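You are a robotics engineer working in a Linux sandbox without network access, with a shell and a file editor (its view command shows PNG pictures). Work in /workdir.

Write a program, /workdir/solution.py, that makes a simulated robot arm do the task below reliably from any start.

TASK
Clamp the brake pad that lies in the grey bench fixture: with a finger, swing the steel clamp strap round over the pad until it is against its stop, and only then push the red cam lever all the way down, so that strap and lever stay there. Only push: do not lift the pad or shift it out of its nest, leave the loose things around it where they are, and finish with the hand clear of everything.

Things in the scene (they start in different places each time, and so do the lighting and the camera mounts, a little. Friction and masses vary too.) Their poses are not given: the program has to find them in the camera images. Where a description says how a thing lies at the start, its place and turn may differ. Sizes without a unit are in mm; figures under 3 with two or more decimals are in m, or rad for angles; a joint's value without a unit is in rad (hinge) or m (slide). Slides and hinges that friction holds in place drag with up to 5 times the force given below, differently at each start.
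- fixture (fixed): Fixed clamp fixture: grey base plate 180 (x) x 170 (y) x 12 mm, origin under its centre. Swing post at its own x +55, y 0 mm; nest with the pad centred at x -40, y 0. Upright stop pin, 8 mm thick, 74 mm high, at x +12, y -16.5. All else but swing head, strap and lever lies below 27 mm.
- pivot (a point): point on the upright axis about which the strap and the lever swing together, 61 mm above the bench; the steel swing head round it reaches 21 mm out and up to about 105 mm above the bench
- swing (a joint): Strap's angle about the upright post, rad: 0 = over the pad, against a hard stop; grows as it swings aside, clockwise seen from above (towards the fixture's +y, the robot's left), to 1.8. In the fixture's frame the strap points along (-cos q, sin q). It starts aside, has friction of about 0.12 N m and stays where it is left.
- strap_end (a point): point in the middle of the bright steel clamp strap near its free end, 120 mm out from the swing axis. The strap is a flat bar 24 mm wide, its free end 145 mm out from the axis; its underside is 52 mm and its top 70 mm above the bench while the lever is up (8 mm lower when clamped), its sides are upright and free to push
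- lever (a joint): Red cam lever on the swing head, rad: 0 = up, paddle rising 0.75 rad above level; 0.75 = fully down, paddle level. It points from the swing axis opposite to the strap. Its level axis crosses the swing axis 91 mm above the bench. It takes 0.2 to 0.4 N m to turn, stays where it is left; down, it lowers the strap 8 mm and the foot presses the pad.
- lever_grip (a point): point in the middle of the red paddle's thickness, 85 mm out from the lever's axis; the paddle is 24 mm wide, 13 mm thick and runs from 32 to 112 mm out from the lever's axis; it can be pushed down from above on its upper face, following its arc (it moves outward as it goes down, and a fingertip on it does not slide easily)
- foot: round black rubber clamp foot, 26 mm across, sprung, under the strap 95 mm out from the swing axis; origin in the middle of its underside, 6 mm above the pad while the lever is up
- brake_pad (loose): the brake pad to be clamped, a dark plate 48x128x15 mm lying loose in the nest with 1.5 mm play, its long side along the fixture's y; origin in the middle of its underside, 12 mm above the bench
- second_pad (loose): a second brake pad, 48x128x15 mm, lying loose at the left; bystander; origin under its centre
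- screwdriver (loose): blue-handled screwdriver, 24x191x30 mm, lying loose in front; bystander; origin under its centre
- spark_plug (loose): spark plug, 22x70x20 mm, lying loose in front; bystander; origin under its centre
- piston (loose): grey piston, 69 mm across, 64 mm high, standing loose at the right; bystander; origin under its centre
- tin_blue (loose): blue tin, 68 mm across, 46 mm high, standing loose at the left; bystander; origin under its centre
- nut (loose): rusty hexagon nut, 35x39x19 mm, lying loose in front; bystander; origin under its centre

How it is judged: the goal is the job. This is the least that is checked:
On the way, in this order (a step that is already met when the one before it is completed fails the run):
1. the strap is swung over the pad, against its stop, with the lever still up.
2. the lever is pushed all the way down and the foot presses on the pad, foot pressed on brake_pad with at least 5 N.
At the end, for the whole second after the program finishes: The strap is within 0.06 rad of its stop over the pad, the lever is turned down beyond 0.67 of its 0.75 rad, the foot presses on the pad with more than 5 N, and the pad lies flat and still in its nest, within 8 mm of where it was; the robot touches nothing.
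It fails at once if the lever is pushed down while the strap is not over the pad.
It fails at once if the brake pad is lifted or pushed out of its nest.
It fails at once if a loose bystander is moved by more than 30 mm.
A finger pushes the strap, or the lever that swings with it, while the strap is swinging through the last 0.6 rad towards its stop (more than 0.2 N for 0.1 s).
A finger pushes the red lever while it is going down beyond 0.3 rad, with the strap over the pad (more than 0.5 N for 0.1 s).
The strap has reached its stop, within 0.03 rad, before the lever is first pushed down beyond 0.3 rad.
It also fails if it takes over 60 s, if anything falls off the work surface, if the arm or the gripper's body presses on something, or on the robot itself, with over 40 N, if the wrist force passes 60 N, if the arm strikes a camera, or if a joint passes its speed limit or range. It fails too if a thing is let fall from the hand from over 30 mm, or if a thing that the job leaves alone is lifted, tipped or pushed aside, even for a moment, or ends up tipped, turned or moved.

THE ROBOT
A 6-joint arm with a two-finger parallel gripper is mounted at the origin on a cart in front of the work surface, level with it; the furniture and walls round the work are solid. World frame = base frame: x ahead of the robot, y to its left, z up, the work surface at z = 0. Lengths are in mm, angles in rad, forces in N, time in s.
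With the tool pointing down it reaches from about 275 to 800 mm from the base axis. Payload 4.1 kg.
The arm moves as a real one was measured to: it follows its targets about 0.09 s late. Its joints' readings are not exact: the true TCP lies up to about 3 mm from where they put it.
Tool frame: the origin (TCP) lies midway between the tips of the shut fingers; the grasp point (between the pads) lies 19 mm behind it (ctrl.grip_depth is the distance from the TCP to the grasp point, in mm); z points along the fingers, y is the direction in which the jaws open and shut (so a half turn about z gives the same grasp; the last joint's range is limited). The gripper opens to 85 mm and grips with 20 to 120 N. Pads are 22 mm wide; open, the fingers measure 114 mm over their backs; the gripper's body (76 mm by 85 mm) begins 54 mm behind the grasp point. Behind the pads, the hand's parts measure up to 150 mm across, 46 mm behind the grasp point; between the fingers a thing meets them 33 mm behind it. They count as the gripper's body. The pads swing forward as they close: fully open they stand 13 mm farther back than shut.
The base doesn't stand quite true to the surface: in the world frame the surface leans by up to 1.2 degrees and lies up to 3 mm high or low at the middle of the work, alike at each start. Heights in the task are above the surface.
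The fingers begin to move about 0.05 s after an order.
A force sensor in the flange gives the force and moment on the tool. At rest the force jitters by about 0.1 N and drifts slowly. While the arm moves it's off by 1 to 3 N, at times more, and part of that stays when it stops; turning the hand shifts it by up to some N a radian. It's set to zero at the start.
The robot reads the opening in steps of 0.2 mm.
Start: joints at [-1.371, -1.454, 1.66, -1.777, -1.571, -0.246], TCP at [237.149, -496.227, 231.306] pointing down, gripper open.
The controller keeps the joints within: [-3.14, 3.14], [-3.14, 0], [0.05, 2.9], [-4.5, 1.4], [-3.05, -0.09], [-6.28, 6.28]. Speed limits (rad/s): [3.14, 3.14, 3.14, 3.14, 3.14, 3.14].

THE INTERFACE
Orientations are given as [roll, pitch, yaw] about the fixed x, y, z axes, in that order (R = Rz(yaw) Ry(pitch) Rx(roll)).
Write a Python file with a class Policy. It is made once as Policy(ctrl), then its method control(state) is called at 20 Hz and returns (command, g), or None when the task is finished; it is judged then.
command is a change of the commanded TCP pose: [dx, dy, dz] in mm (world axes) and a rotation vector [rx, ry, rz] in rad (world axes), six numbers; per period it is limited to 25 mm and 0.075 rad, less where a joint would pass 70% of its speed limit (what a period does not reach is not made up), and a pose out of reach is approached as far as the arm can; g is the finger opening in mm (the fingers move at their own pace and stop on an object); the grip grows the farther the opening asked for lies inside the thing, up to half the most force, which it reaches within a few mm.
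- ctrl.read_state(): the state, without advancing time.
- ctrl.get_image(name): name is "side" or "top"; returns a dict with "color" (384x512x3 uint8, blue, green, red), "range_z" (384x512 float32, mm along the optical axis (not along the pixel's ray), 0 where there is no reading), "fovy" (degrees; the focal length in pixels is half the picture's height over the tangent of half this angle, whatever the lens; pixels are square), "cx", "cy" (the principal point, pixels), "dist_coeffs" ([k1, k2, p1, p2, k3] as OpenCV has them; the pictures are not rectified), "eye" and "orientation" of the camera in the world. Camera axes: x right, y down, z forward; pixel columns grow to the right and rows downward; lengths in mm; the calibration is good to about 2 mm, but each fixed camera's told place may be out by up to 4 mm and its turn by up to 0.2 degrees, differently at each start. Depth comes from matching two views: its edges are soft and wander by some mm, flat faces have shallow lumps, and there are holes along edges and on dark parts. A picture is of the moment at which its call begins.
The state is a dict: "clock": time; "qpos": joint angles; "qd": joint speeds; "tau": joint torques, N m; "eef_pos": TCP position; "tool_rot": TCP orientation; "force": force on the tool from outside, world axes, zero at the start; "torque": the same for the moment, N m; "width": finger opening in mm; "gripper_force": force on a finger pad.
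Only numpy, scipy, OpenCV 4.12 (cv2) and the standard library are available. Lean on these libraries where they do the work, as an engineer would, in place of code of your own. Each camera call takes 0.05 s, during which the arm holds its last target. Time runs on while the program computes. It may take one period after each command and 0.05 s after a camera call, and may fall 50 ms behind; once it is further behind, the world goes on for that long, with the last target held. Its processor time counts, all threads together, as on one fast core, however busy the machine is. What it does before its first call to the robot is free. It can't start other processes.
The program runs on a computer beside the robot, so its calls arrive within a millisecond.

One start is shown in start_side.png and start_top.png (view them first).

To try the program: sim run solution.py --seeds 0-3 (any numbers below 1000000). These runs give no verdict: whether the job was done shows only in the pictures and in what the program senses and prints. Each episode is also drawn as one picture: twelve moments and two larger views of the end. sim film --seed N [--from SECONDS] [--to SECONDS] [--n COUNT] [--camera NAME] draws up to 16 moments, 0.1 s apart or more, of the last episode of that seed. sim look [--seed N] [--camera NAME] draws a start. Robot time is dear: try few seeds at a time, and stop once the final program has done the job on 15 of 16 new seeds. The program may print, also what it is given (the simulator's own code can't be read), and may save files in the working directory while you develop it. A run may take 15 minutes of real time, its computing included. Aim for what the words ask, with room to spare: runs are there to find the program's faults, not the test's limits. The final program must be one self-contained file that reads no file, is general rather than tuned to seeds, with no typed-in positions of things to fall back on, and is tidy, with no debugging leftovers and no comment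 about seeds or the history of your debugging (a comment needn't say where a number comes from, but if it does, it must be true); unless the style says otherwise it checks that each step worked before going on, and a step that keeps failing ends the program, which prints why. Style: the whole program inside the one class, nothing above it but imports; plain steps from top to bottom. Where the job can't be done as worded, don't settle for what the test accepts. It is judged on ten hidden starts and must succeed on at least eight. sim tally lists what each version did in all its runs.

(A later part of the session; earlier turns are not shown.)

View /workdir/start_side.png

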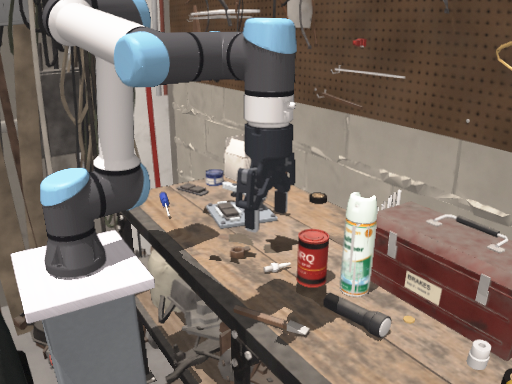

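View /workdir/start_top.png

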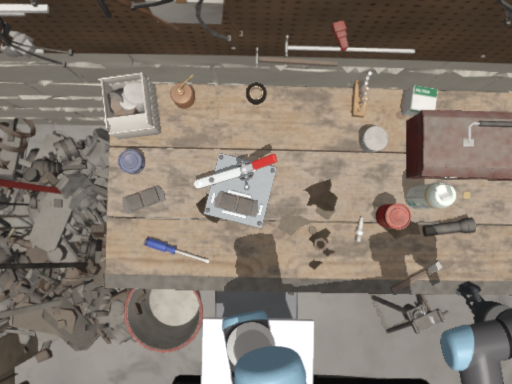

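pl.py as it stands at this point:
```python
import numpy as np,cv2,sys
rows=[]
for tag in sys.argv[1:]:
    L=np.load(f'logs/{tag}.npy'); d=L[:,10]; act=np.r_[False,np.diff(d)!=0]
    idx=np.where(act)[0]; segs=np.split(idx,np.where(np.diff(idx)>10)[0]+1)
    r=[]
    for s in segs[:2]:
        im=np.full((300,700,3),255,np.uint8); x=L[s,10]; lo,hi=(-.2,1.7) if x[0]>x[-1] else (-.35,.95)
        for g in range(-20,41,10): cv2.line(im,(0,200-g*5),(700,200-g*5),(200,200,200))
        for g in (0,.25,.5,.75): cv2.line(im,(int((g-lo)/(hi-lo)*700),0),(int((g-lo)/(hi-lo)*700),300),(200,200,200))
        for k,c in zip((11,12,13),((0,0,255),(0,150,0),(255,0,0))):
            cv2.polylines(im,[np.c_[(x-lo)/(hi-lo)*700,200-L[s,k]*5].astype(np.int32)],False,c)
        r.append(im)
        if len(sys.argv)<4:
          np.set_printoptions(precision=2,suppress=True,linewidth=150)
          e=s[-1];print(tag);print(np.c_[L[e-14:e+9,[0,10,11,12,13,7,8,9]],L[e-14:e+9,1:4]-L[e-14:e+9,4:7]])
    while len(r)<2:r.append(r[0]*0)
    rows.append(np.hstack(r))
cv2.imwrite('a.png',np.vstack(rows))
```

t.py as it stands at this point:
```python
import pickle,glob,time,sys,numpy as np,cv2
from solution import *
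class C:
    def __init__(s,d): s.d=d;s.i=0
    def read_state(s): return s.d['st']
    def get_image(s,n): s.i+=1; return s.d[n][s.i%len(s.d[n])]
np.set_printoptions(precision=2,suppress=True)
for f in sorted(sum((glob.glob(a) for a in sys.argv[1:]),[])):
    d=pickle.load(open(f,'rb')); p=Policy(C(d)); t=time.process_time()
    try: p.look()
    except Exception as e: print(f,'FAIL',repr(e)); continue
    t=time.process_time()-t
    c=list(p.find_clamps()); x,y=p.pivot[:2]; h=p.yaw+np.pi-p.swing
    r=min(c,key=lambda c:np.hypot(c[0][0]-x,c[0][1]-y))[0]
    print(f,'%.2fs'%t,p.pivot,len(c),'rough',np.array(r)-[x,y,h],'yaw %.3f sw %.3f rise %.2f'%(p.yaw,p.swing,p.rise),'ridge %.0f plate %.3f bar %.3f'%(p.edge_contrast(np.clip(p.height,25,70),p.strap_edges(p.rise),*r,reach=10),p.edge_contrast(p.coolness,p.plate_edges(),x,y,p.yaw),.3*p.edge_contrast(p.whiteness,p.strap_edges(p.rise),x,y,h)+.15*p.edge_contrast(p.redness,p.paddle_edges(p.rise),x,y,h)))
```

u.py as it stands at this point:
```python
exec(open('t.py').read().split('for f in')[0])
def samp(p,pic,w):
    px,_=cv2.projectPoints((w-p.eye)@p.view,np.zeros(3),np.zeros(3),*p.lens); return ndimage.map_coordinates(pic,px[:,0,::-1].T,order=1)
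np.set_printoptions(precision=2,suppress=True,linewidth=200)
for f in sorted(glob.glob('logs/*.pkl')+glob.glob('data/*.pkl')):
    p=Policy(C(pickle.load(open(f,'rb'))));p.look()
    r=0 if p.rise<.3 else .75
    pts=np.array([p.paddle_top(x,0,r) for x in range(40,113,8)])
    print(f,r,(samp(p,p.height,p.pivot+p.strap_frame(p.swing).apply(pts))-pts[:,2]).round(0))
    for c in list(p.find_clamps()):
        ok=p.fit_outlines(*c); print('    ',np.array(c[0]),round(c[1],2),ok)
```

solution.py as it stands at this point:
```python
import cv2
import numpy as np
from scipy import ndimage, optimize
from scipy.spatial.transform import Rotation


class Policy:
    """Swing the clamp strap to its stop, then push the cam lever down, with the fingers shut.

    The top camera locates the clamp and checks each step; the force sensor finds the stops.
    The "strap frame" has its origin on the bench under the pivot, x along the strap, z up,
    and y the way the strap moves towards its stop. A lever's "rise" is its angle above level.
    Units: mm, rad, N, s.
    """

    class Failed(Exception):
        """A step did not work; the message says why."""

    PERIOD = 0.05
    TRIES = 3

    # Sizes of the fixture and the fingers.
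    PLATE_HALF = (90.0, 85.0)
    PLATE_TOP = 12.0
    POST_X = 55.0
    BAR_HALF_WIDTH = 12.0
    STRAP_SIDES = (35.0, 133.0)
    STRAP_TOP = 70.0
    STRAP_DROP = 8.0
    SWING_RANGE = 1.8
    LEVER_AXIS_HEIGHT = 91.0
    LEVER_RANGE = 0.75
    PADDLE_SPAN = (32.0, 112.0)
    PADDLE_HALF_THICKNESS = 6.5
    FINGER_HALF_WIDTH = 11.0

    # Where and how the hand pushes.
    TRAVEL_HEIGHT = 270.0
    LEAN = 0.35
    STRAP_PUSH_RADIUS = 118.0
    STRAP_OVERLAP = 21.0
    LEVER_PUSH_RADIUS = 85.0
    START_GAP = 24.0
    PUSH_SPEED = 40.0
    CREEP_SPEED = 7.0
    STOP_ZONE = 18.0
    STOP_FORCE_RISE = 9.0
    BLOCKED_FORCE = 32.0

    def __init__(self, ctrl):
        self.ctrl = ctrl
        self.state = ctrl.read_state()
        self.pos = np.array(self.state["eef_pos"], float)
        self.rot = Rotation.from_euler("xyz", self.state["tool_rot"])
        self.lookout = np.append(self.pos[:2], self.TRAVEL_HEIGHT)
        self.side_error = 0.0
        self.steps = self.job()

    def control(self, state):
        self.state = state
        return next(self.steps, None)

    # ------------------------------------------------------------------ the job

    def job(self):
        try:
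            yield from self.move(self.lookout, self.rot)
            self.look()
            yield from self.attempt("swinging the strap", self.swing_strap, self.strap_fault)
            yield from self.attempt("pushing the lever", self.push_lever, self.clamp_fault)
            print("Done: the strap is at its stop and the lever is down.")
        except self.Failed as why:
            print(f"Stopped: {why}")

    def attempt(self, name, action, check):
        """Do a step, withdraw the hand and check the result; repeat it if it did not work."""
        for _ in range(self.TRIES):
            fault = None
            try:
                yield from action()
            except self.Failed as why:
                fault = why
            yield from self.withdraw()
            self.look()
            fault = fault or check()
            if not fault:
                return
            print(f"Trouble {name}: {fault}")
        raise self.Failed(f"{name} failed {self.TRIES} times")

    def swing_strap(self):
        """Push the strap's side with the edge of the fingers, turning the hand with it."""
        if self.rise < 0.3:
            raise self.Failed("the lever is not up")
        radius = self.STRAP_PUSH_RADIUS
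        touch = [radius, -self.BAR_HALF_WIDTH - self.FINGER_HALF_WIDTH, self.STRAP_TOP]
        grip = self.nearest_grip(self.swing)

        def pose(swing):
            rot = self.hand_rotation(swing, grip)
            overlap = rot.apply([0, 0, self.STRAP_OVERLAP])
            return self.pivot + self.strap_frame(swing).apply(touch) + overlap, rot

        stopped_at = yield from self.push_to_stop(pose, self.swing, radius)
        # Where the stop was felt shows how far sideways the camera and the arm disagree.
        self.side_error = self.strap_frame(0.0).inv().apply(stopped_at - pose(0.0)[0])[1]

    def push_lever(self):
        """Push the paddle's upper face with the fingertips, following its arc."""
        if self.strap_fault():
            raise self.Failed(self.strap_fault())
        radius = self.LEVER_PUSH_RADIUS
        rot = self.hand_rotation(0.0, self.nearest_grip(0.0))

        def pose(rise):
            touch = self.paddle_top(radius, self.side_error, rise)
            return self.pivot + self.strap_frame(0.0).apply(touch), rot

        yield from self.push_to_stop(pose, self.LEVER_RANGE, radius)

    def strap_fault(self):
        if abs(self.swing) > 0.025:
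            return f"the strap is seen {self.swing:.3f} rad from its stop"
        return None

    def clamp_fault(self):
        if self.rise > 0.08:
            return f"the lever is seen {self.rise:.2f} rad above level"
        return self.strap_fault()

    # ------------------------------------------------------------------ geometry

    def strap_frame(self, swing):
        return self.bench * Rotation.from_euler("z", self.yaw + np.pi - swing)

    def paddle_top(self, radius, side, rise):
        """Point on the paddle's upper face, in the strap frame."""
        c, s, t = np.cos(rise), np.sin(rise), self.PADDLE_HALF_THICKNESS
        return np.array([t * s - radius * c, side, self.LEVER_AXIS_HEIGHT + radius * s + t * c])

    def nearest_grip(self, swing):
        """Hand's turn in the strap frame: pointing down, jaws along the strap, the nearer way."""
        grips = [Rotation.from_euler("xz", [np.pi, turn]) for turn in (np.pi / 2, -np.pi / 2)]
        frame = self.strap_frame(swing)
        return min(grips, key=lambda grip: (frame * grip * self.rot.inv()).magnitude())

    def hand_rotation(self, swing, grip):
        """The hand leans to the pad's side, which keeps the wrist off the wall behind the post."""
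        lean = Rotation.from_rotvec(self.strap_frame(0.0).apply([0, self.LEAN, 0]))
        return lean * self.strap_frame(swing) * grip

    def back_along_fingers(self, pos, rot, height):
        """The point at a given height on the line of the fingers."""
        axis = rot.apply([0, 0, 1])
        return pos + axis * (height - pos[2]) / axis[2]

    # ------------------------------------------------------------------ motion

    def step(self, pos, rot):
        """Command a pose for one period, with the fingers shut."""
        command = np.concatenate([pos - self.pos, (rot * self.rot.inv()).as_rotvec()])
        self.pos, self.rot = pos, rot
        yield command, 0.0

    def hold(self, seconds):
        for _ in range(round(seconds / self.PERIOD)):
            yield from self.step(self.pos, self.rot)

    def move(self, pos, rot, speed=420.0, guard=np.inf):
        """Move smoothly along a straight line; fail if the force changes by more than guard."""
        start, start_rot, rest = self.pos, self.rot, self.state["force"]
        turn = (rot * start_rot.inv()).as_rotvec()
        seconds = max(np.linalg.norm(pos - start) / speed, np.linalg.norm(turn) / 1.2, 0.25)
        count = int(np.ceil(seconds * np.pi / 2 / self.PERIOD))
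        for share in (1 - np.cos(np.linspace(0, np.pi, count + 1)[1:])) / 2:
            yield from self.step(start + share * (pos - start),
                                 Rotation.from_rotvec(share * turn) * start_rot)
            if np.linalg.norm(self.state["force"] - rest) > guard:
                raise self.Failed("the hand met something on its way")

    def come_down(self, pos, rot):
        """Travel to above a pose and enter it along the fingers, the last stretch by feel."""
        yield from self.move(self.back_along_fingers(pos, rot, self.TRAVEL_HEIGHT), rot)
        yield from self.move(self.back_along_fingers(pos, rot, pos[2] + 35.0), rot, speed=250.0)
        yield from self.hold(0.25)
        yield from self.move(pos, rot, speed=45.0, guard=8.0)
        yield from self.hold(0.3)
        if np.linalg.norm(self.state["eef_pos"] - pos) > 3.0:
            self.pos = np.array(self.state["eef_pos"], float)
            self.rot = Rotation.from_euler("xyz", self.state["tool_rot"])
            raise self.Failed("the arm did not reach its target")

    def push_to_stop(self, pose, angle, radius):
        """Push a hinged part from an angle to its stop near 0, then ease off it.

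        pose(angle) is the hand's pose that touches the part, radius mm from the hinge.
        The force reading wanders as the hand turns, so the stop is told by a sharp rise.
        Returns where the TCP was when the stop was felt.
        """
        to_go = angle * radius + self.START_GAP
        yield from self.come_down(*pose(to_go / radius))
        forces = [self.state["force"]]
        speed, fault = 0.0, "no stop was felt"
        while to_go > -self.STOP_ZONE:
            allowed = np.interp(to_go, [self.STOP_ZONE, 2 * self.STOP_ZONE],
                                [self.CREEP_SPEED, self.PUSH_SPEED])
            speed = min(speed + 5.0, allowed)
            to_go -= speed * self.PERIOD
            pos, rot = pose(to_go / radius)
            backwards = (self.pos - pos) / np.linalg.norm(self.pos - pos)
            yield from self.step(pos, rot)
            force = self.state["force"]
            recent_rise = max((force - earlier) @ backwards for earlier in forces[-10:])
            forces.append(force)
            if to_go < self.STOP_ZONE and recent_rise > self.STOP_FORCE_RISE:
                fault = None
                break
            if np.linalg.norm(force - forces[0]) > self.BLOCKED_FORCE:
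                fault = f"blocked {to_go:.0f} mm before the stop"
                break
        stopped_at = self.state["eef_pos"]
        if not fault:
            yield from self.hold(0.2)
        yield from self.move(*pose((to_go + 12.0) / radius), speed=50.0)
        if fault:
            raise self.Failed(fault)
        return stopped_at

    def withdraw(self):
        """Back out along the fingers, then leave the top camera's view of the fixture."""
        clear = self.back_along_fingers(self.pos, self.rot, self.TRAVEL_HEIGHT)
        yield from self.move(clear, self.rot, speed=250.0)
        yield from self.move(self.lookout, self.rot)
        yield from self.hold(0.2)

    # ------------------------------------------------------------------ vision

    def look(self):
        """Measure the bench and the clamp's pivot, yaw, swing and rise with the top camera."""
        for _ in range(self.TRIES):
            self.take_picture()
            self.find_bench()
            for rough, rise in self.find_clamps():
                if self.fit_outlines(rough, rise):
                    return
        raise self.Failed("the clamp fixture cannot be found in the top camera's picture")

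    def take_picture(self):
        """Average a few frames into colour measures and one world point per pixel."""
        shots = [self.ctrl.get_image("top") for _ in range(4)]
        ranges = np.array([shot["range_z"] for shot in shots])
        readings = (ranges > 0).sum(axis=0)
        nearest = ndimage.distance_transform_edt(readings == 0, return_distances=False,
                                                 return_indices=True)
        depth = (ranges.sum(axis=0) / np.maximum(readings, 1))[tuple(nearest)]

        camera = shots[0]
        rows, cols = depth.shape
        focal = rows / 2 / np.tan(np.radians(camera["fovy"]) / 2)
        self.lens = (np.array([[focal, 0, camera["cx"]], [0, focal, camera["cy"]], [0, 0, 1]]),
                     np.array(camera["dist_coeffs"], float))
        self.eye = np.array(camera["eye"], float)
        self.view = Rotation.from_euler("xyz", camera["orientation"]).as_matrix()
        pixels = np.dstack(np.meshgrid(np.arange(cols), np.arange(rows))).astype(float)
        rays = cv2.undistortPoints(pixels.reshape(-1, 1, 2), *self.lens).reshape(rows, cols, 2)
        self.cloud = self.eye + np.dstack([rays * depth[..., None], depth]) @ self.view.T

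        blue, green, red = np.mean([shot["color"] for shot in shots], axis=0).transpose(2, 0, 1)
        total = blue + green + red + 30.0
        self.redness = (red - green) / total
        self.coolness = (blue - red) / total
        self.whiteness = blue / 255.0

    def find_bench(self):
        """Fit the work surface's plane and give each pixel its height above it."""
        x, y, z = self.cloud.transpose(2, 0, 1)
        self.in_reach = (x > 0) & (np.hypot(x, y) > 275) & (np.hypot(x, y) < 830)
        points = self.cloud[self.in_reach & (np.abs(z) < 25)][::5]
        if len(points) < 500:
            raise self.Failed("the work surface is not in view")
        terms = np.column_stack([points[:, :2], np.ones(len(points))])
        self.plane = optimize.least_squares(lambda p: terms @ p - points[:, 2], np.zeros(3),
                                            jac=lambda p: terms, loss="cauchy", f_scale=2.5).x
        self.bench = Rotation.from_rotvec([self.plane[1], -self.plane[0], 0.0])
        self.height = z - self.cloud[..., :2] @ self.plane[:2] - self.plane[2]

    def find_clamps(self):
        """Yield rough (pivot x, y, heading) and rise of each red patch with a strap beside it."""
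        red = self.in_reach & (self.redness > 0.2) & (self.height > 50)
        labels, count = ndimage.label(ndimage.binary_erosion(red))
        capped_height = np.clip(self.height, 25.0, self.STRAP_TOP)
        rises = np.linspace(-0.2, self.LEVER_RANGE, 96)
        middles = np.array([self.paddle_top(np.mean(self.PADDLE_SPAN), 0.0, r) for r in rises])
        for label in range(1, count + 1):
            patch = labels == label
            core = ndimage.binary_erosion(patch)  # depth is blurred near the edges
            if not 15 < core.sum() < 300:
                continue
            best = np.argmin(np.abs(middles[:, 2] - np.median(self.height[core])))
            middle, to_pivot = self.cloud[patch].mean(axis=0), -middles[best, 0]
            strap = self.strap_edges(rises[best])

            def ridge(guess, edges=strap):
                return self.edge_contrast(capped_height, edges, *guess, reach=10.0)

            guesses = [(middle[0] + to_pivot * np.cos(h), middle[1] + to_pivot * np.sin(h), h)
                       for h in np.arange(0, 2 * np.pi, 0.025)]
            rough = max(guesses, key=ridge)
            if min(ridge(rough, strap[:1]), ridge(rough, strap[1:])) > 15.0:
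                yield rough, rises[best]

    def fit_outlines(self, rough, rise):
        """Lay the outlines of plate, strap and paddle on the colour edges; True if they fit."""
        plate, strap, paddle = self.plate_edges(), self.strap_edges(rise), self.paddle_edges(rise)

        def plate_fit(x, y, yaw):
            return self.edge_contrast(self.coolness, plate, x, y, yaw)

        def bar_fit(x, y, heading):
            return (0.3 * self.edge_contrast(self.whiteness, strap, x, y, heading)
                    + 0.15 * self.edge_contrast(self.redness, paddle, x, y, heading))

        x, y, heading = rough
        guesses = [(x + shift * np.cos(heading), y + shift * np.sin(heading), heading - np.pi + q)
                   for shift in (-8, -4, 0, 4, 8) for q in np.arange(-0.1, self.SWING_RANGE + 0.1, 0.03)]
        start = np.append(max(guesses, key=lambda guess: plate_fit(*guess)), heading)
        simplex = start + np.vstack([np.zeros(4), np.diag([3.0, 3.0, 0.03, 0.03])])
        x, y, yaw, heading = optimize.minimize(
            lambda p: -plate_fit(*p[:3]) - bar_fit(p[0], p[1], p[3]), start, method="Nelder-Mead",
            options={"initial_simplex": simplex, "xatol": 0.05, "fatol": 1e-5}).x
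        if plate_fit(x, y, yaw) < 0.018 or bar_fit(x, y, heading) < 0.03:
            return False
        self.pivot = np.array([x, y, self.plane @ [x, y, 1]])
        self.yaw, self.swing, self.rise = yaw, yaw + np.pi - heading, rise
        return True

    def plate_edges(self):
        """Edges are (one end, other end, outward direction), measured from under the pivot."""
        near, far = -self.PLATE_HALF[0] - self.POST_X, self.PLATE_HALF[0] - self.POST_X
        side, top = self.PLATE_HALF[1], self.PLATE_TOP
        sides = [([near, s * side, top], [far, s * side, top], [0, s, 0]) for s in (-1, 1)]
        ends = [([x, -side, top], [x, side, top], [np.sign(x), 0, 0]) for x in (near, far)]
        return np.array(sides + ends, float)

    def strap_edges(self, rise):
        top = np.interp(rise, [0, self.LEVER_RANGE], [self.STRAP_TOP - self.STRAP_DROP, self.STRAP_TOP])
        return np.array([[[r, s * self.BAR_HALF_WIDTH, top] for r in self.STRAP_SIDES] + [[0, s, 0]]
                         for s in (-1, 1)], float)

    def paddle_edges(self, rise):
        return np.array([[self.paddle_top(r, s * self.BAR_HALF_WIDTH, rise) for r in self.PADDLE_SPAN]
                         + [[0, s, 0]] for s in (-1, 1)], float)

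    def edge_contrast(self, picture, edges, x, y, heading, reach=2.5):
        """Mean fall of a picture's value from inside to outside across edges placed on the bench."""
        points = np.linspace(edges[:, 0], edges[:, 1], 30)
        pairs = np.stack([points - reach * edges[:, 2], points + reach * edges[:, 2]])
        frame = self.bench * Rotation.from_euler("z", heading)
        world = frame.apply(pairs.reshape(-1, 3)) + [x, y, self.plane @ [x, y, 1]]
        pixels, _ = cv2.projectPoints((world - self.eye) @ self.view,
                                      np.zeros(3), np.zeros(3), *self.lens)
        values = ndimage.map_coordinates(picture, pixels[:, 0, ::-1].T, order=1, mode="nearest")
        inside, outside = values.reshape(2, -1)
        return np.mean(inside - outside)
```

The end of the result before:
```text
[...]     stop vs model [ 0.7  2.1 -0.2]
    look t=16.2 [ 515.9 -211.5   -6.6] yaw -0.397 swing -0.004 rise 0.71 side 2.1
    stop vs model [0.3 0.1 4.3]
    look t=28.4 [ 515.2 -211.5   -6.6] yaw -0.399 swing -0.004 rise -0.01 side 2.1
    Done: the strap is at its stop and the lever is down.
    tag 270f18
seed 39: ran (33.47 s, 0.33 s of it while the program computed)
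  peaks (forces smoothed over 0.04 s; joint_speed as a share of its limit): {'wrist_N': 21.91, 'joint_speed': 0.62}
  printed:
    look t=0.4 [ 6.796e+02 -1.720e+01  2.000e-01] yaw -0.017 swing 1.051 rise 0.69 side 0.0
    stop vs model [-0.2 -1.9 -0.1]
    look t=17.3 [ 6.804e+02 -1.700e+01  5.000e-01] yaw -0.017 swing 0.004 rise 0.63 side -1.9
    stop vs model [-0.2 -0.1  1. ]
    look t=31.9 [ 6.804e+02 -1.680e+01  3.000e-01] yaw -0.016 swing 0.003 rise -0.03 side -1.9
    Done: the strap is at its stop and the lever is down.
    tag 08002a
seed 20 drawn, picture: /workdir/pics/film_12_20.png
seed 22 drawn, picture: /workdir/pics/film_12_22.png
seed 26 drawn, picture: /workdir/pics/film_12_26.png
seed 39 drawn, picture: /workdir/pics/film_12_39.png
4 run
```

```bash
cd /workdir; cat > pl.py <<'E'
import numpy as np,cv2,sys
rows=[]
np.set_printoptions(precision=2,suppress=True)
for tag in sys.argv[1:]:
    L=np.load(f'logs/{tag}.npy'); im=np.full((220,1500,3),255,np.uint8)
    for g in range(-20,21,10): cv2.line(im,(0,110-g*5),(1500,110-g*5),(200,200,200))
    for k,c in zip((7,8,9),((0,0,255),(0,150,0),(255,0,0))): cv2.polylines(im,[np.c_[L[:,0]*42,110-L[:,k]*5].astype(np.int32)],False,c)
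    cv2.polylines(im,[np.c_[L[:,0]*42,215-L[:,3]*.7].astype(np.int32)],False,0)
    rows.append(im); v=abs(np.diff(L[:,11:],axis=0))/np.diff(L[:,0])[:,None]
    print(tag,v.max(0),L[v.argmax(0),0],L[:,11:].min(0),L[:,11:].max(0),L[-1,1:4]-L[-1,4:7])
cv2.imwrite('a.png',np.vstack(rows))
E
python3 pl.py e30798 889a0f 270f18 08002a; python3 t.py 'logs/e30*.pkl' 'logs/889*.pkl' 'logs/270*.pkl' 'logs/080*.pkl'
```

View /workdir/a.png

View /workdir/pics/film_12_26.png

```text
e30798 [0.89 0.67 0.59 0.91 0.3  1.89] [28.71 15.37 15.42 13.67  1.72  2.02] [-1.55 -2.05  1.58 -2.75 -1.57 -0.25] [-0.37 -1.2   2.41 -1.63 -1.22  2.35] [-0.02 -0.01 -0.05]
889a0f [0.86 0.52 0.55 0.8  0.32 1.47] [18.28 15.88 15.93 14.08  1.83  2.03] [-1.53 -1.85  1.49 -2.63 -1.57 -0.58] [-0.3  -1.14  2.29 -1.45 -1.21  1.86] [-0.03 -0.02 -0.01]
270f18 [0.93 0.74 0.55 0.96 0.24 0.91] [17.4  15.43  1.38 13.73 17.5  15.08] [-1.54 -2.18  1.58 -2.85 -1.57 -2.69] [-0.44 -1.25  2.51 -1.68 -1.25 -0.25] [-0.05 -0.04 -0.06]
08002a [1.12 0.56 0.46 0.71 0.28 1.97] [15.88 14.18 16.53 14.28 15.73  2.23] [-1.55 -1.96  1.49 -2.78 -1.57 -0.25] [-0.06 -1.01  2.18 -1.65 -1.22  2.79] [-0.02 -0.01 -0.05]
logs/08002a_0.pkl 0.57s [679.61 -17.23   0.16] 1 rough [ 3.78 -7.26  0.  ] yaw -0.017 sw 1.051 rise 0.69 ridge 44 plate 0.064 bar 0.119
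logs/08002a_1.pkl 0.57s [680.36 -16.96   0.47] 1 rough [ 3.31 -1.97  0.  ] yaw -0.017 sw 0.004 rise 0.63 ridge 41 plate 0.065 bar 0.121
logs/08002a_2.pkl 0.59s [680.38 -16.77   0.33] 1 rough [ 0.98 -1.44  0.  ] yaw -0.016 sw 0.003 rise -0.03 ridge 34 plate 0.065 bar 0.115
logs/270f18_0.pkl 0.61s [ 515.26 -211.49   -6.69] 1 rough [ 0.96 -6.4  -0.  ] yaw -0.398 sw 0.942 rise 0.67 ridge 44 plate 0.053 bar 0.118
logs/270f18_1.pkl 0.62s [ 515.95 -211.46   -6.6 ] 1 rough [ 5.06 -3.98 -0.05] yaw -0.397 sw -0.004 rise 0.71 ridge 42 plate 0.056 bar 0.128
logs/270f18_2.pkl 0.61s [ 515.21 -211.48   -6.64] 1 rough [ 2.13 -2.27 -0.02] yaw -0.399 sw -0.004 rise -0.01 ridge 36 plate 0.053 bar 0.125
logs/889a0f_0.pkl 0.62s [619.39 -34.95   1.31] 1 rough [ 4.2  -2.5  -0.03] yaw 0.601 sw 0.967 rise 0.67 ridge 44 plate 0.059 bar 0.128
logs/889a0f_1.pkl 0.59s [619.54 -35.29   1.34] 1 rough [ 0.95 -3.05  0.01] yaw 0.600 sw 0.000 rise 0.60 ridge 43 plate 0.071 bar 0.136
logs/889a0f_2.pkl 0.56s [619.54 -35.21   1.36] 1 rough [ 2.51 -1.98  0.01] yaw 0.601 sw -0.001 rise -0.06 ridge 37 plate 0.061 bar 0.129
logs/e30798_0.pkl 0.57s [ 573.67 -131.99    0.29] 1 rough [ 0.3  -2.33 -0.01] yaw 0.136 sw 1.047 rise 0.61 ridge 44 plate 0.048 bar 0.095
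logs/e30798_1.pkl 0.59s [ 573.89 -131.63    0.25] 1 rough [ 4.71 -0.96 -0.04] yaw 0.143 sw -0.009 rise 0.70 ridge 42 plate 0.063 bar 0.106
logs/e30798_2.pkl 0.63s [ 573.9  -131.75    0.31] 1 rough [-0.3   0.68 -0.04] yaw 0.143 sw -0.006 rise 0.01 ridge 35 plate 0.053 bar 0.106
```

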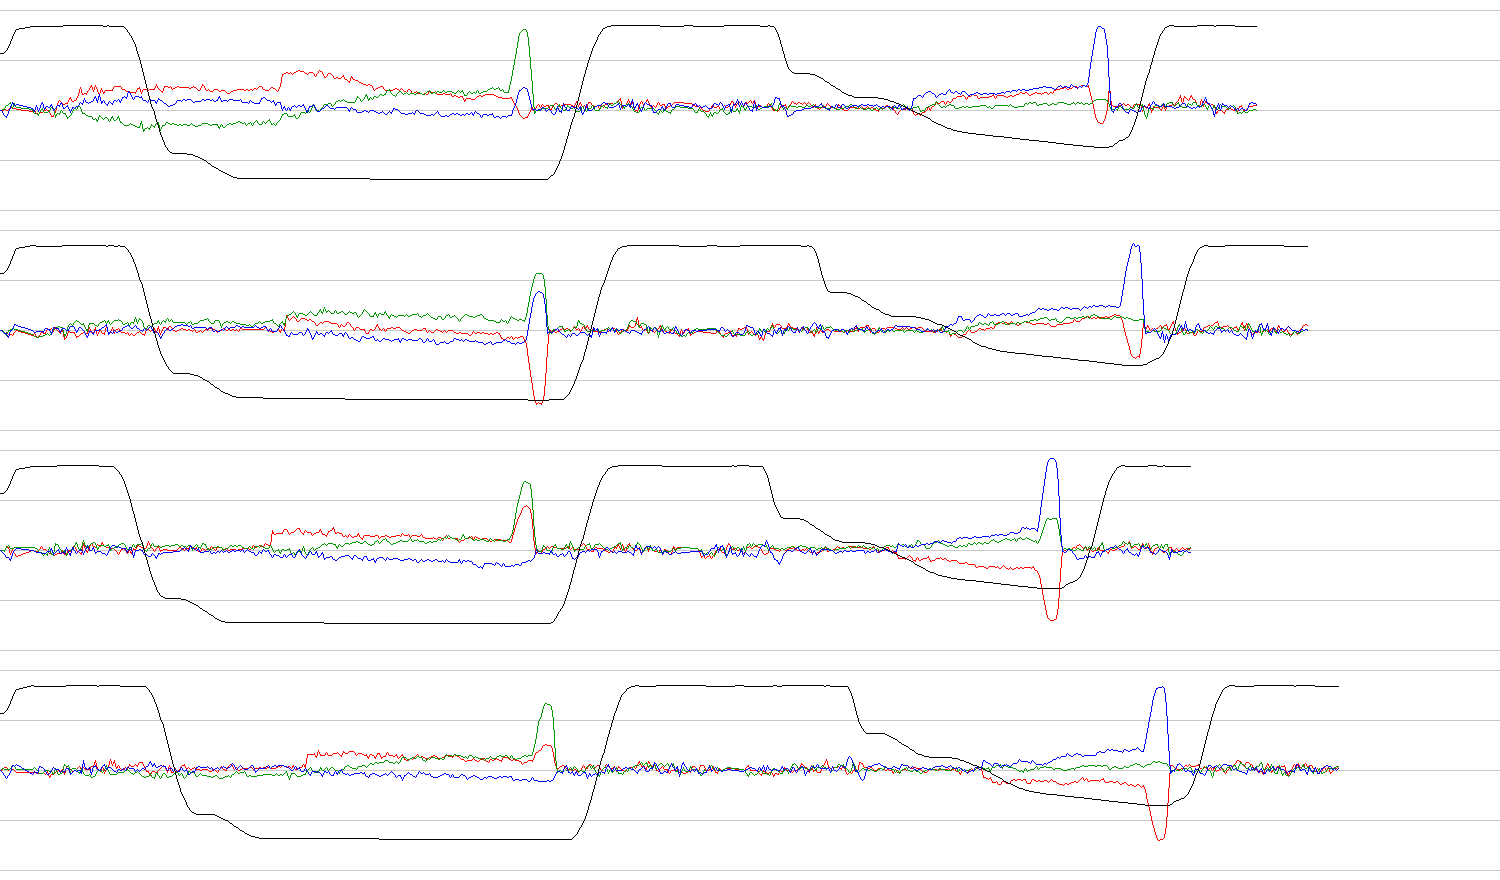

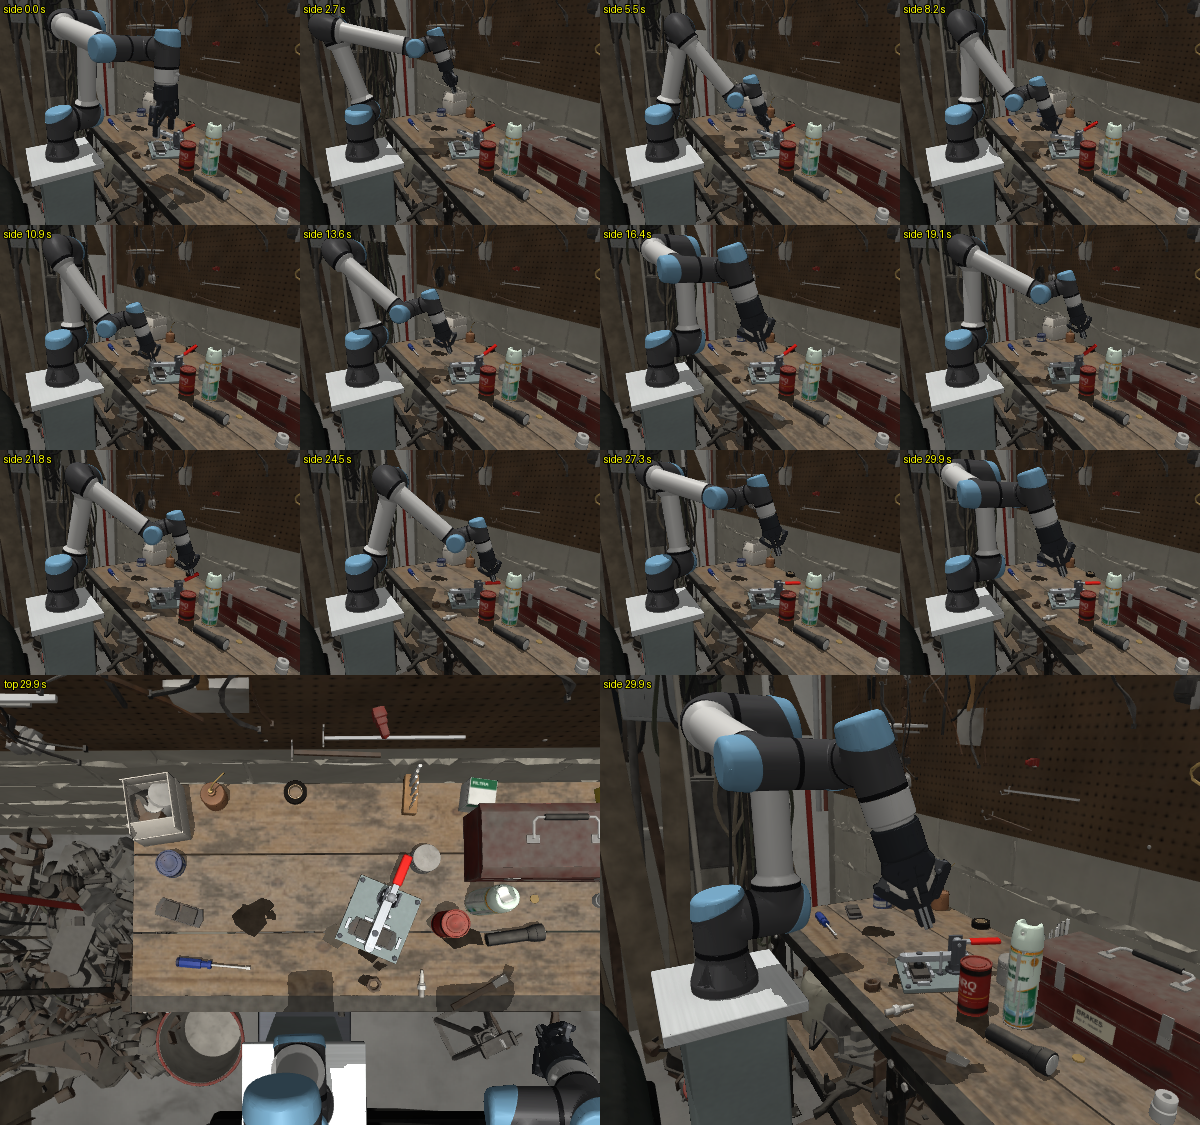

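```bash
cd /workdir; python3 - <<'E'
s=open('solution.py').read()
s=s.replace("np.linalg.norm(turn) / 1.2","np.linalg.norm(turn) / 0.9")
s=s.replace('''                   for shift in (-8, -4, 0, 4, 8) for q in np.arange(-0.1, self.SWING_RANGE + 0.1, 0.03)]
        start = np.append(max(guesses, key=lambda guess: plate_fit(*guess)), heading)
        simplex = start +''','''                   for shift in range(-12, 13, 4)
                   for q in np.arange(-0.15, self.SWING_RANGE + 0.1, 0.03)]
        x, y, yaw = max(guesses, key=lambda guess: plate_fit(*guess))
        heading = max(heading + np.linspace(-0.1, 0.1, 21), key=lambda h: bar_fit(x, y, h))
        start = np.array([x, y, yaw, heading])
        simplex = start +''')
s=s.replace('''            print("Done: the strap is at its stop and the lever is down.")''','''            print(f"Clamped: the strap is seen {self.swing:.3f} rad from its stop "
                  f"and the lever {self.rise:.2f} rad from level.")''')
s=s.replace('''        """Yield rough (pivot x, y, heading) and rise of each red patch with a strap beside it."""''','''        """Yield rough (pivot x, y, heading) and rise for each red patch with a strap in line."""''')
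open('solution.py','w').write(s)
E
python3 t.py 'data/*.pkl' 'logs/*.pkl' | cut -c1-200; sim run solution.py --seeds 1000-1003
```

```text
data/0_876.pkl 0.64s [ 551.07 -108.2    -2.67] 1 rough [ 1.71 -2.99 -0.02] yaw -0.461 sw 0.986 rise 0.61 ridge 43 plate 0.056 bar 0.109
data/1_874.pkl 0.59s [664.19 -65.39  -3.2 ] 1 rough [ 1.73 -7.91  0.  ] yaw 0.042 sw 1.310 rise 0.69 ridge 44 plate 0.054 bar 0.119
data/2_875.pkl 0.62s [634.03 -56.64  -6.89] 1 rough [ 3.12 -7.11  0.02] yaw 0.293 sw 1.305 rise 0.67 ridge 44 plate 0.040 bar 0.108
data/3_877.pkl 0.59s [659.04  56.8   -2.64] 1 rough [ 2.27 -5.9   0.01] yaw 0.144 sw 1.273 rise 0.66 ridge 43 plate 0.065 bar 0.121
data/4_918.pkl 0.62s [652.17 -13.09  -5.72] 1 rough [ 3.08 -7.11  0.  ] yaw 0.061 sw 1.203 rise 0.70 ridge 44 plate 0.062 bar 0.124
data/5_915.pkl 0.57s [645.67 -15.31  -5.11] 1 rough [-2.25 -6.1   0.03] yaw -0.439 sw 1.459 rise 0.68 ridge 43 plate 0.044 bar 0.133
logs/08002a_0.pkl 0.60s [679.57 -17.14   0.16] 1 rough [ 3.83 -7.35  0.  ] yaw -0.016 sw 1.051 rise 0.69 ridge 44 plate 0.064 bar 0.119
logs/08002a_1.pkl 0.63s [680.34 -16.96   0.47] 1 rough [ 3.33 -1.97  0.  ] yaw -0.017 sw 0.004 rise 0.63 ridge 41 plate 0.065 bar 0.121
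logs/08002a_2.pkl 0.66s [680.41 -16.83   0.33] 1 rough [ 0.95 -1.38  0.  ] yaw -0.017 sw 0.003 rise -0.03 ridge 34 plate 0.065 bar 0.115
logs/270f18_0.pkl 0.63s [ 515.26 -211.57   -6.69] 1 rough [ 0.95 -6.32 -0.  ] yaw -0.399 sw 0.941 rise 0.67 ridge 44 plate 0.053 bar 0.118
logs/270f18_1.pkl 0.77s [ 515.95 -211.46   -6.6 ] 1 rough [ 5.06 -3.98 -0.05] yaw -0.397 sw -0.004 rise 0.71 ridge 42 plate 0.056 bar 0.128
logs/270f18_2.pkl 0.72s [ 515.19 -211.51   -6.64] 1 rough [ 2.15 -2.24 -0.02] yaw -0.399 sw -0.004 rise -0.01 ridge 36 plate 0.053 bar 0.125
logs/889a0f_0.pkl 0.70s [619.35 -34.9    1.31] 1 rough [ 4.24 -2.55 -0.03] yaw 0.602 sw 0.967 rise 0.67 ridge 44 plate 0.059 bar 0.128
logs/889a0f_1.pkl 0.77s [619.52 -35.28   1.34] 1 rough [ 0.97 -3.05  0.01] yaw 0.600 sw -0.000 rise 0.60 ridge 43 plate 0.071 bar 0.136
logs/889a0f_2.pkl 0.67s [619.56 -35.19   1.36] 1 rough [ 2.49 -2.    0.01] yaw 0.599 sw -0.003 rise -0.06 ridge 37 plate 0.061 bar 0.129
logs/9136e1_0.pkl 0.64s [ 551.03 -108.11   -2.7 ] 1 rough [ 0.57 -3.51  0.01] yaw -0.461 sw 0.986 rise 0.60 ridge 44 plate 0.056 bar 0.109
logs/9136e1_1.pkl 0.68s [ 551.9  -108.6    -2.59] 1 rough [ 3.47 -4.09 -0.  ] yaw -0.460 sw 0.003 rise 0.67 ridge 42 plate 0.059 bar 0.128
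logs/9136e1_2.pkl 0.74s [ 550.81 -108.08   -2.68] 1 rough [ 1.39 -2.23 -0.  ] yaw -0.461 sw 0.003 rise -0.02 ridge 35 plate 0.055 bar 0.121
logs/df6f35_0.pkl 0.70s [659.04  56.8   -2.51] 1 rough [ 2.08 -5.35  0.01] yaw 0.144 sw 1.273 rise 0.66 ridge 43 plate 0.065 bar 0.121
logs/df6f35_1.pkl 0.68s [659.34  56.92  -2.44] 1 rough [ 6.04 -1.22 -0.01] yaw 0.148 sw 0.002 rise 0.69 ridge 41 plate 0.070 bar 0.125
logs/df6f35_2.pkl 0.64s [659.27  56.95  -2.56] 1 rough [ 2.1  -2.47  0.01] yaw 0.149 sw -0.000 rise -0.03 ridge 36 plate 0.069 bar 0.122
logs/e30798_0.pkl 0.65s [ 573.88 -132.29    0.29] 1 rough [ 0.09 -2.04 -0.01] yaw 0.135 sw 1.046 rise 0.61 ridge 44 plate 0.048 bar 0.094
logs/e30798_1.pkl 0.62s [ 573.89 -131.63    0.25] 1 rough [ 4.71 -0.96 -0.04] yaw 0.144 sw -0.009 rise 0.70 ridge 42 plate 0.063 bar 0.106
logs/e30798_2.pkl 0.63s [ 573.91 -131.74    0.31] 1 rough [-0.32  0.68 -0.04] yaw 0.143 sw -0.006 rise 0.01 ridge 35 plate 0.053 bar 0.106
seed 1000: ran (36.28 s, 0.43 s of it while the program computed)
  peaks (forces smoothed over 0.04 s; joint_speed as a share of its limit): {'wrist_N': 16.97, 'joint_speed': 0.4}
  printed:
    Clamped: the strap is seen -0.006 rad from its stop and the lever -0.05 rad from level.
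seed 1001: ran (32.1 s, 0.35 s of it while the program computed)
  peaks (forces smoothed over 0.04 s; joint_speed as a share of its limit): {'wrist_N': 21.4, 'joint_speed': 0.48}
  printed:
    Clamped: the strap is seen -0.001 rad from its stop and the lever -0.01 rad from level.
seed 1002: ran (33.32 s, 0.37 s of it while the program computed)
  peaks (forces smoothed over 0.04 s; joint_speed as a share of its limit): {'wrist_N': 19.22, 'joint_speed': 0.38}
  printed:
    Clamped: the strap is seen 0.000 rad from its stop and the lever -0.02 rad from level.
seed 1003: ran (32.77 s, 0.47 s of it while the program computed)
  peaks (forces smoothed over 0.04 s; joint_speed as a share of its limit): {'wrist_N': 18.96, 'joint_speed': 0.34}
  printed:
    Clamped: the strap is seen -0.002 rad from its stop and the lever 0.00 rad from level.
seed 1000 drawn, picture: /workdir/pics/film_16_1000.png
seed 1001 drawn, picture: /workdir/pics/film_16_1001.png
seed 1002 drawn, picture: /workdir/pics/film_16_1002.png
seed 1003 drawn, picture: /workdir/pics/film_16_1003.png
4 run
```

```bash
cd /workdir; sim run solution.py --seeds 1004-1009 | grep -v drawn
```

```text
seed 1004: ran (31.58 s, 0.38 s of it while the program computed)
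  peaks (forces smoothed over 0.04 s; joint_speed as a share of its limit): {'wrist_N': 17.24, 'joint_speed': 0.3}
  printed:
    Clamped: the strap is seen -0.005 rad from its stop and the lever -0.01 rad from level.
seed 1005: ran (30.97 s, 0.53 s of it while the program computed)
  peaks (forces smoothed over 0.04 s; joint_speed as a share of its limit): {'wrist_N': 18.15, 'joint_speed': 0.31}
  printed:
    Clamped: the strap is seen -0.003 rad from its stop and the lever -0.02 rad from level.
seed 1006: ran (31.83 s, 0.38 s of it while the program computed)
  peaks (forces smoothed over 0.04 s; joint_speed as a share of its limit): {'wrist_N': 21.93, 'joint_speed': 0.31}
  printed:
    Clamped: the strap is seen -0.006 rad from its stop and the lever -0.02 rad from level.
seed 1007: ran (30.93 s, 0.48 s of it while the program computed)
  peaks (forces smoothed over 0.04 s; joint_speed as a share of its limit): {'wrist_N': 24.02, 'joint_speed': 0.36}
  printed:
    Clamped: the strap is seen -0.004 rad from its stop and the lever -0.02 rad from level.
seed 1008: ran (32.63 s, 0.28 s of it while the program computed)
  peaks (forces smoothed over 0.04 s; joint_speed as a share of its limit): {'wrist_N': 20.78, 'joint_speed': 0.35}
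  printed:
    Clamped: the strap is seen 0.001 rad from its stop and the lever -0.03 rad from level.
seed 1009: ran (31.2 s, 0.35 s of it while the program computed)
  peaks (forces smoothed over 0.04 s; joint_speed as a share of its limit): {'wrist_N': 18.68, 'joint_speed': 0.52}
  printed:
    Clamped: the strap is seen 0.000 rad from its stop and the lever -0.01 rad from level.
6 run
```

```bash
cd /workdir; sim run solution.py --seeds 1010-1015 | grep -v drawn; sim tally; python3 -c "
import cv2,numpy as np,glob
T=[];U=[]
for s in range(1000,1016):
    a=cv2.imread(glob.glob(f'pics/film_*_{s}.png')[0]); b=cv2.resize(a[765:1025,130:520],None,fx=1.25,fy=1.25,interpolation=cv2.INTER_CUBIC); cv2.putText(b,str(s),(5,20),0,.6,(0,255,255),2); T.append(b)
    U.append(cv2.resize(a[0:225,0:300],(1,1)))
cv2.imwrite('a.png',np.vstack([np.hstack(T[i:i+4]) for i in range(0,16,4)]))"
```

View /workdir/a.png

```text
seed 1010: ran (34.35 s, 0.5 s of it while the program computed)
  peaks (forces smoothed over 0.04 s; joint_speed as a share of its limit): {'wrist_N': 21.77, 'joint_speed': 0.5}
  printed:
    Clamped: the strap is seen -0.002 rad from its stop and the lever -0.05 rad from level.
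seed 1011: ran (34.0 s, 0.4 s of it while the program computed)
  peaks (forces smoothed over 0.04 s; joint_speed as a share of its limit): {'wrist_N': 20.26, 'joint_speed': 0.42}
  printed:
    Clamped: the strap is seen -0.006 rad from its stop and the lever -0.02 rad from level.
seed 1012: ran (34.74 s, 0.64 s of it while the program computed)
  peaks (forces smoothed over 0.04 s; joint_speed as a share of its limit): {'wrist_N': 18.97, 'joint_speed': 0.51}
  printed:
    Clamped: the strap is seen -0.007 rad from its stop and the lever -0.04 rad from level.
seed 1013: ran (33.32 s, 0.37 s of it while the program computed)
  peaks (forces smoothed over 0.04 s; joint_speed as a share of its limit): {'wrist_N': 17.88, 'joint_speed': 0.49}
  printed:
    Clamped: the strap is seen -0.003 rad from its stop and the lever -0.02 rad from level.
seed 1014: ran (34.41 s, 0.41 s of it while the program computed)
  peaks (forces smoothed over 0.04 s; joint_speed as a share of its limit): {'wrist_N': 20.68, 'joint_speed': 0.54}
  printed:
    Clamped: the strap is seen -0.002 rad from its stop and the lever -0.02 rad from level.
seed 1015: ran (32.65 s, 0.3 s of it while the program computed)
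  peaks (forces smoothed over 0.04 s; joint_speed as a share of its limit): {'wrist_N': 23.04, 'joint_speed': 0.39}
  printed:
    Clamped: the strap is seen 0.003 rad from its stop and the lever -0.05 rad from level.
6 run
version 1, cap.py: 6 runs, on seeds 0-5; peak wrist force 0 N, highest fall 0 mm, largest shift of a thing to be left alone 0 mm
version 2, dev.py: 2 runs, on seeds 0-1; peak wrist force 31 N, highest fall 0 mm, largest shift of a thing to be left alone 0 mm
version 3, dev.py: 4 runs, on seeds 20,22,26,39; peak wrist force 24 N, highest fall 0 mm, largest shift of a thing to be left alone 0 mm
version 4, solution.py as it stands: 16 runs, on seeds 1000-1015; peak wrist force 24 N, highest fall 0 mm, largest shift of a thing to be left alone 0 mm
```

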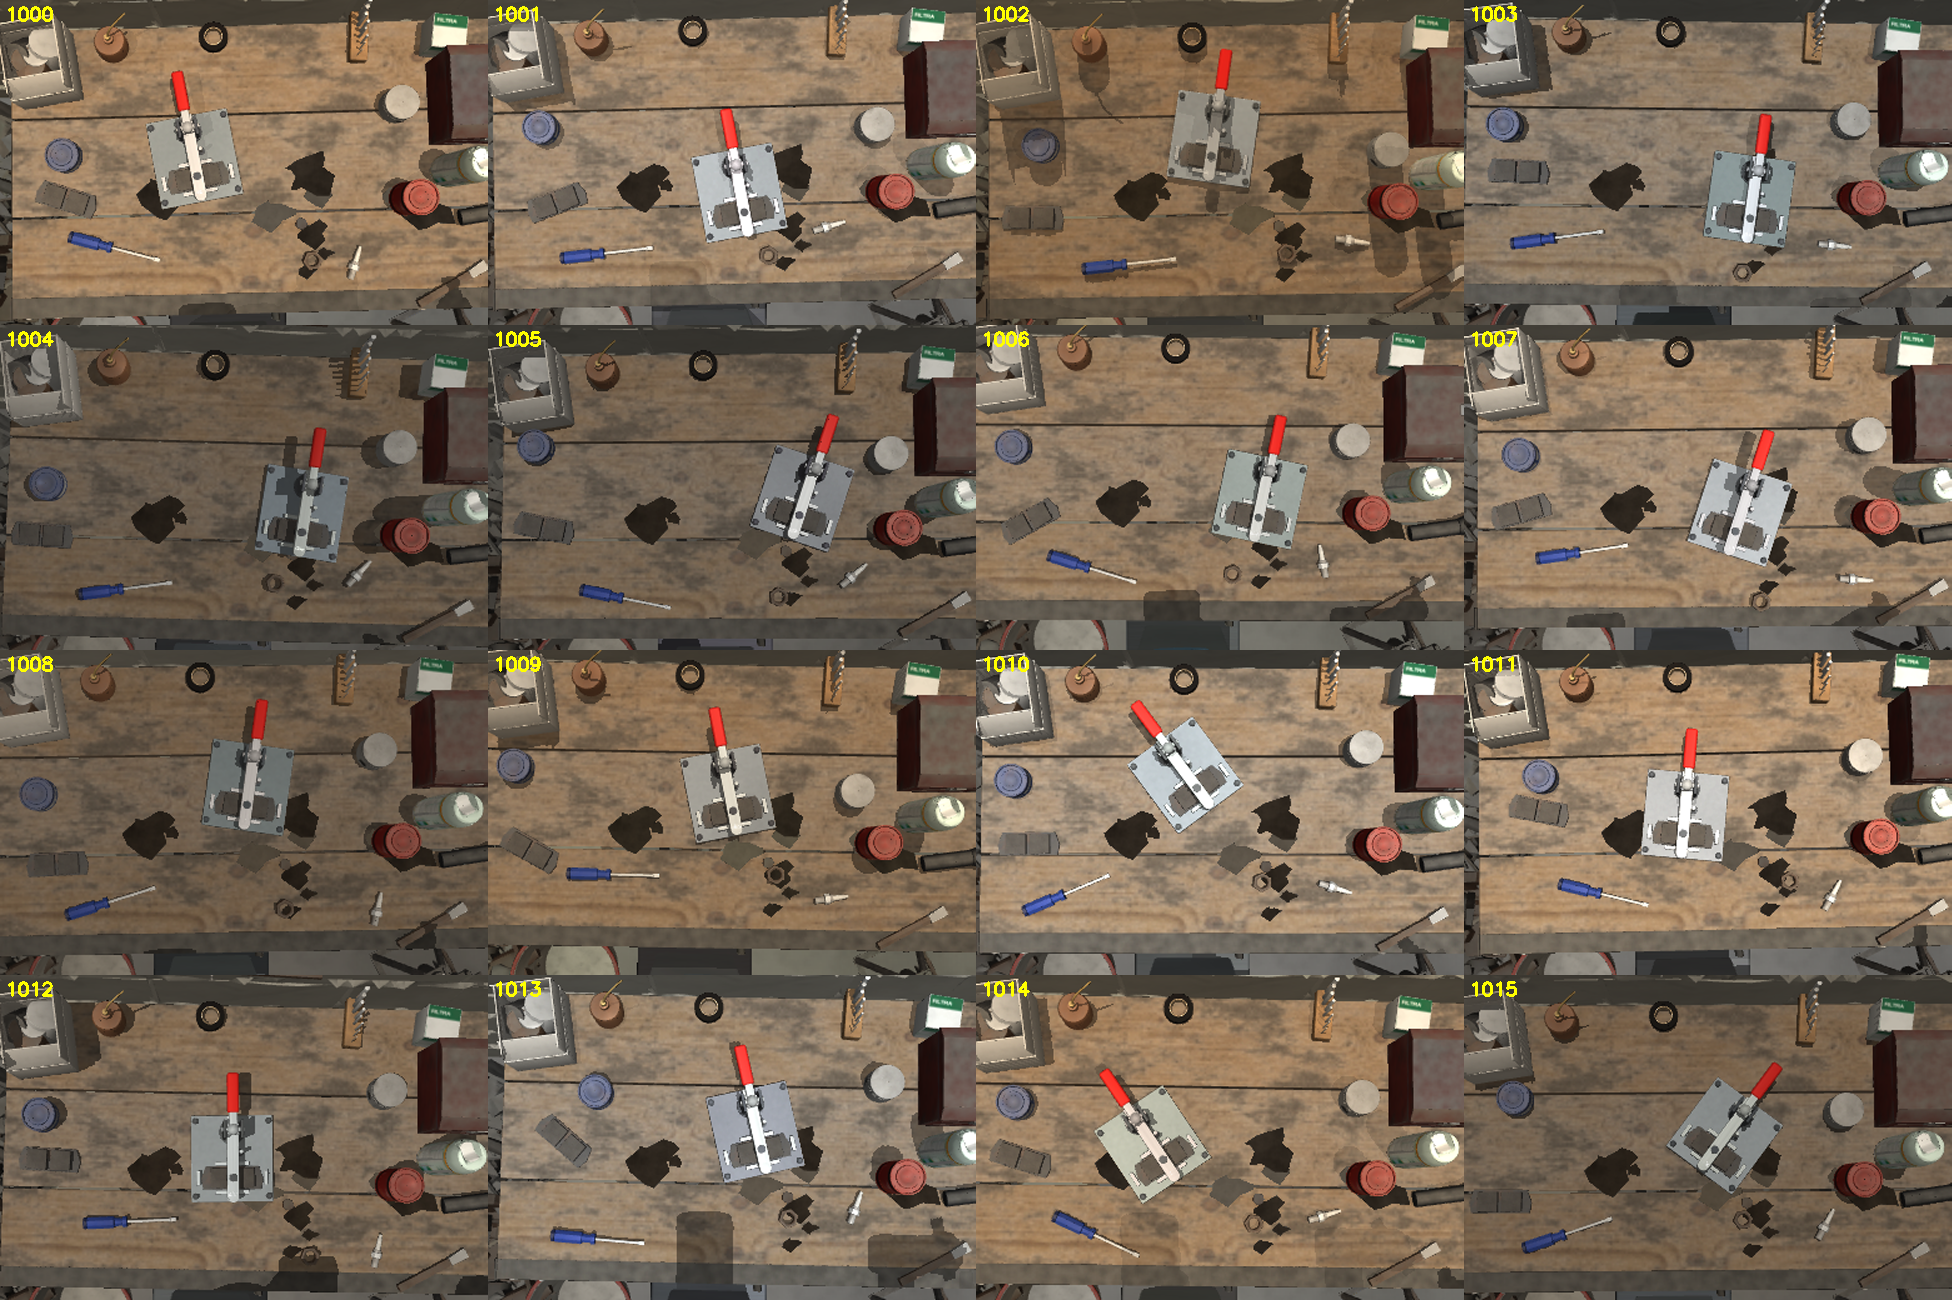

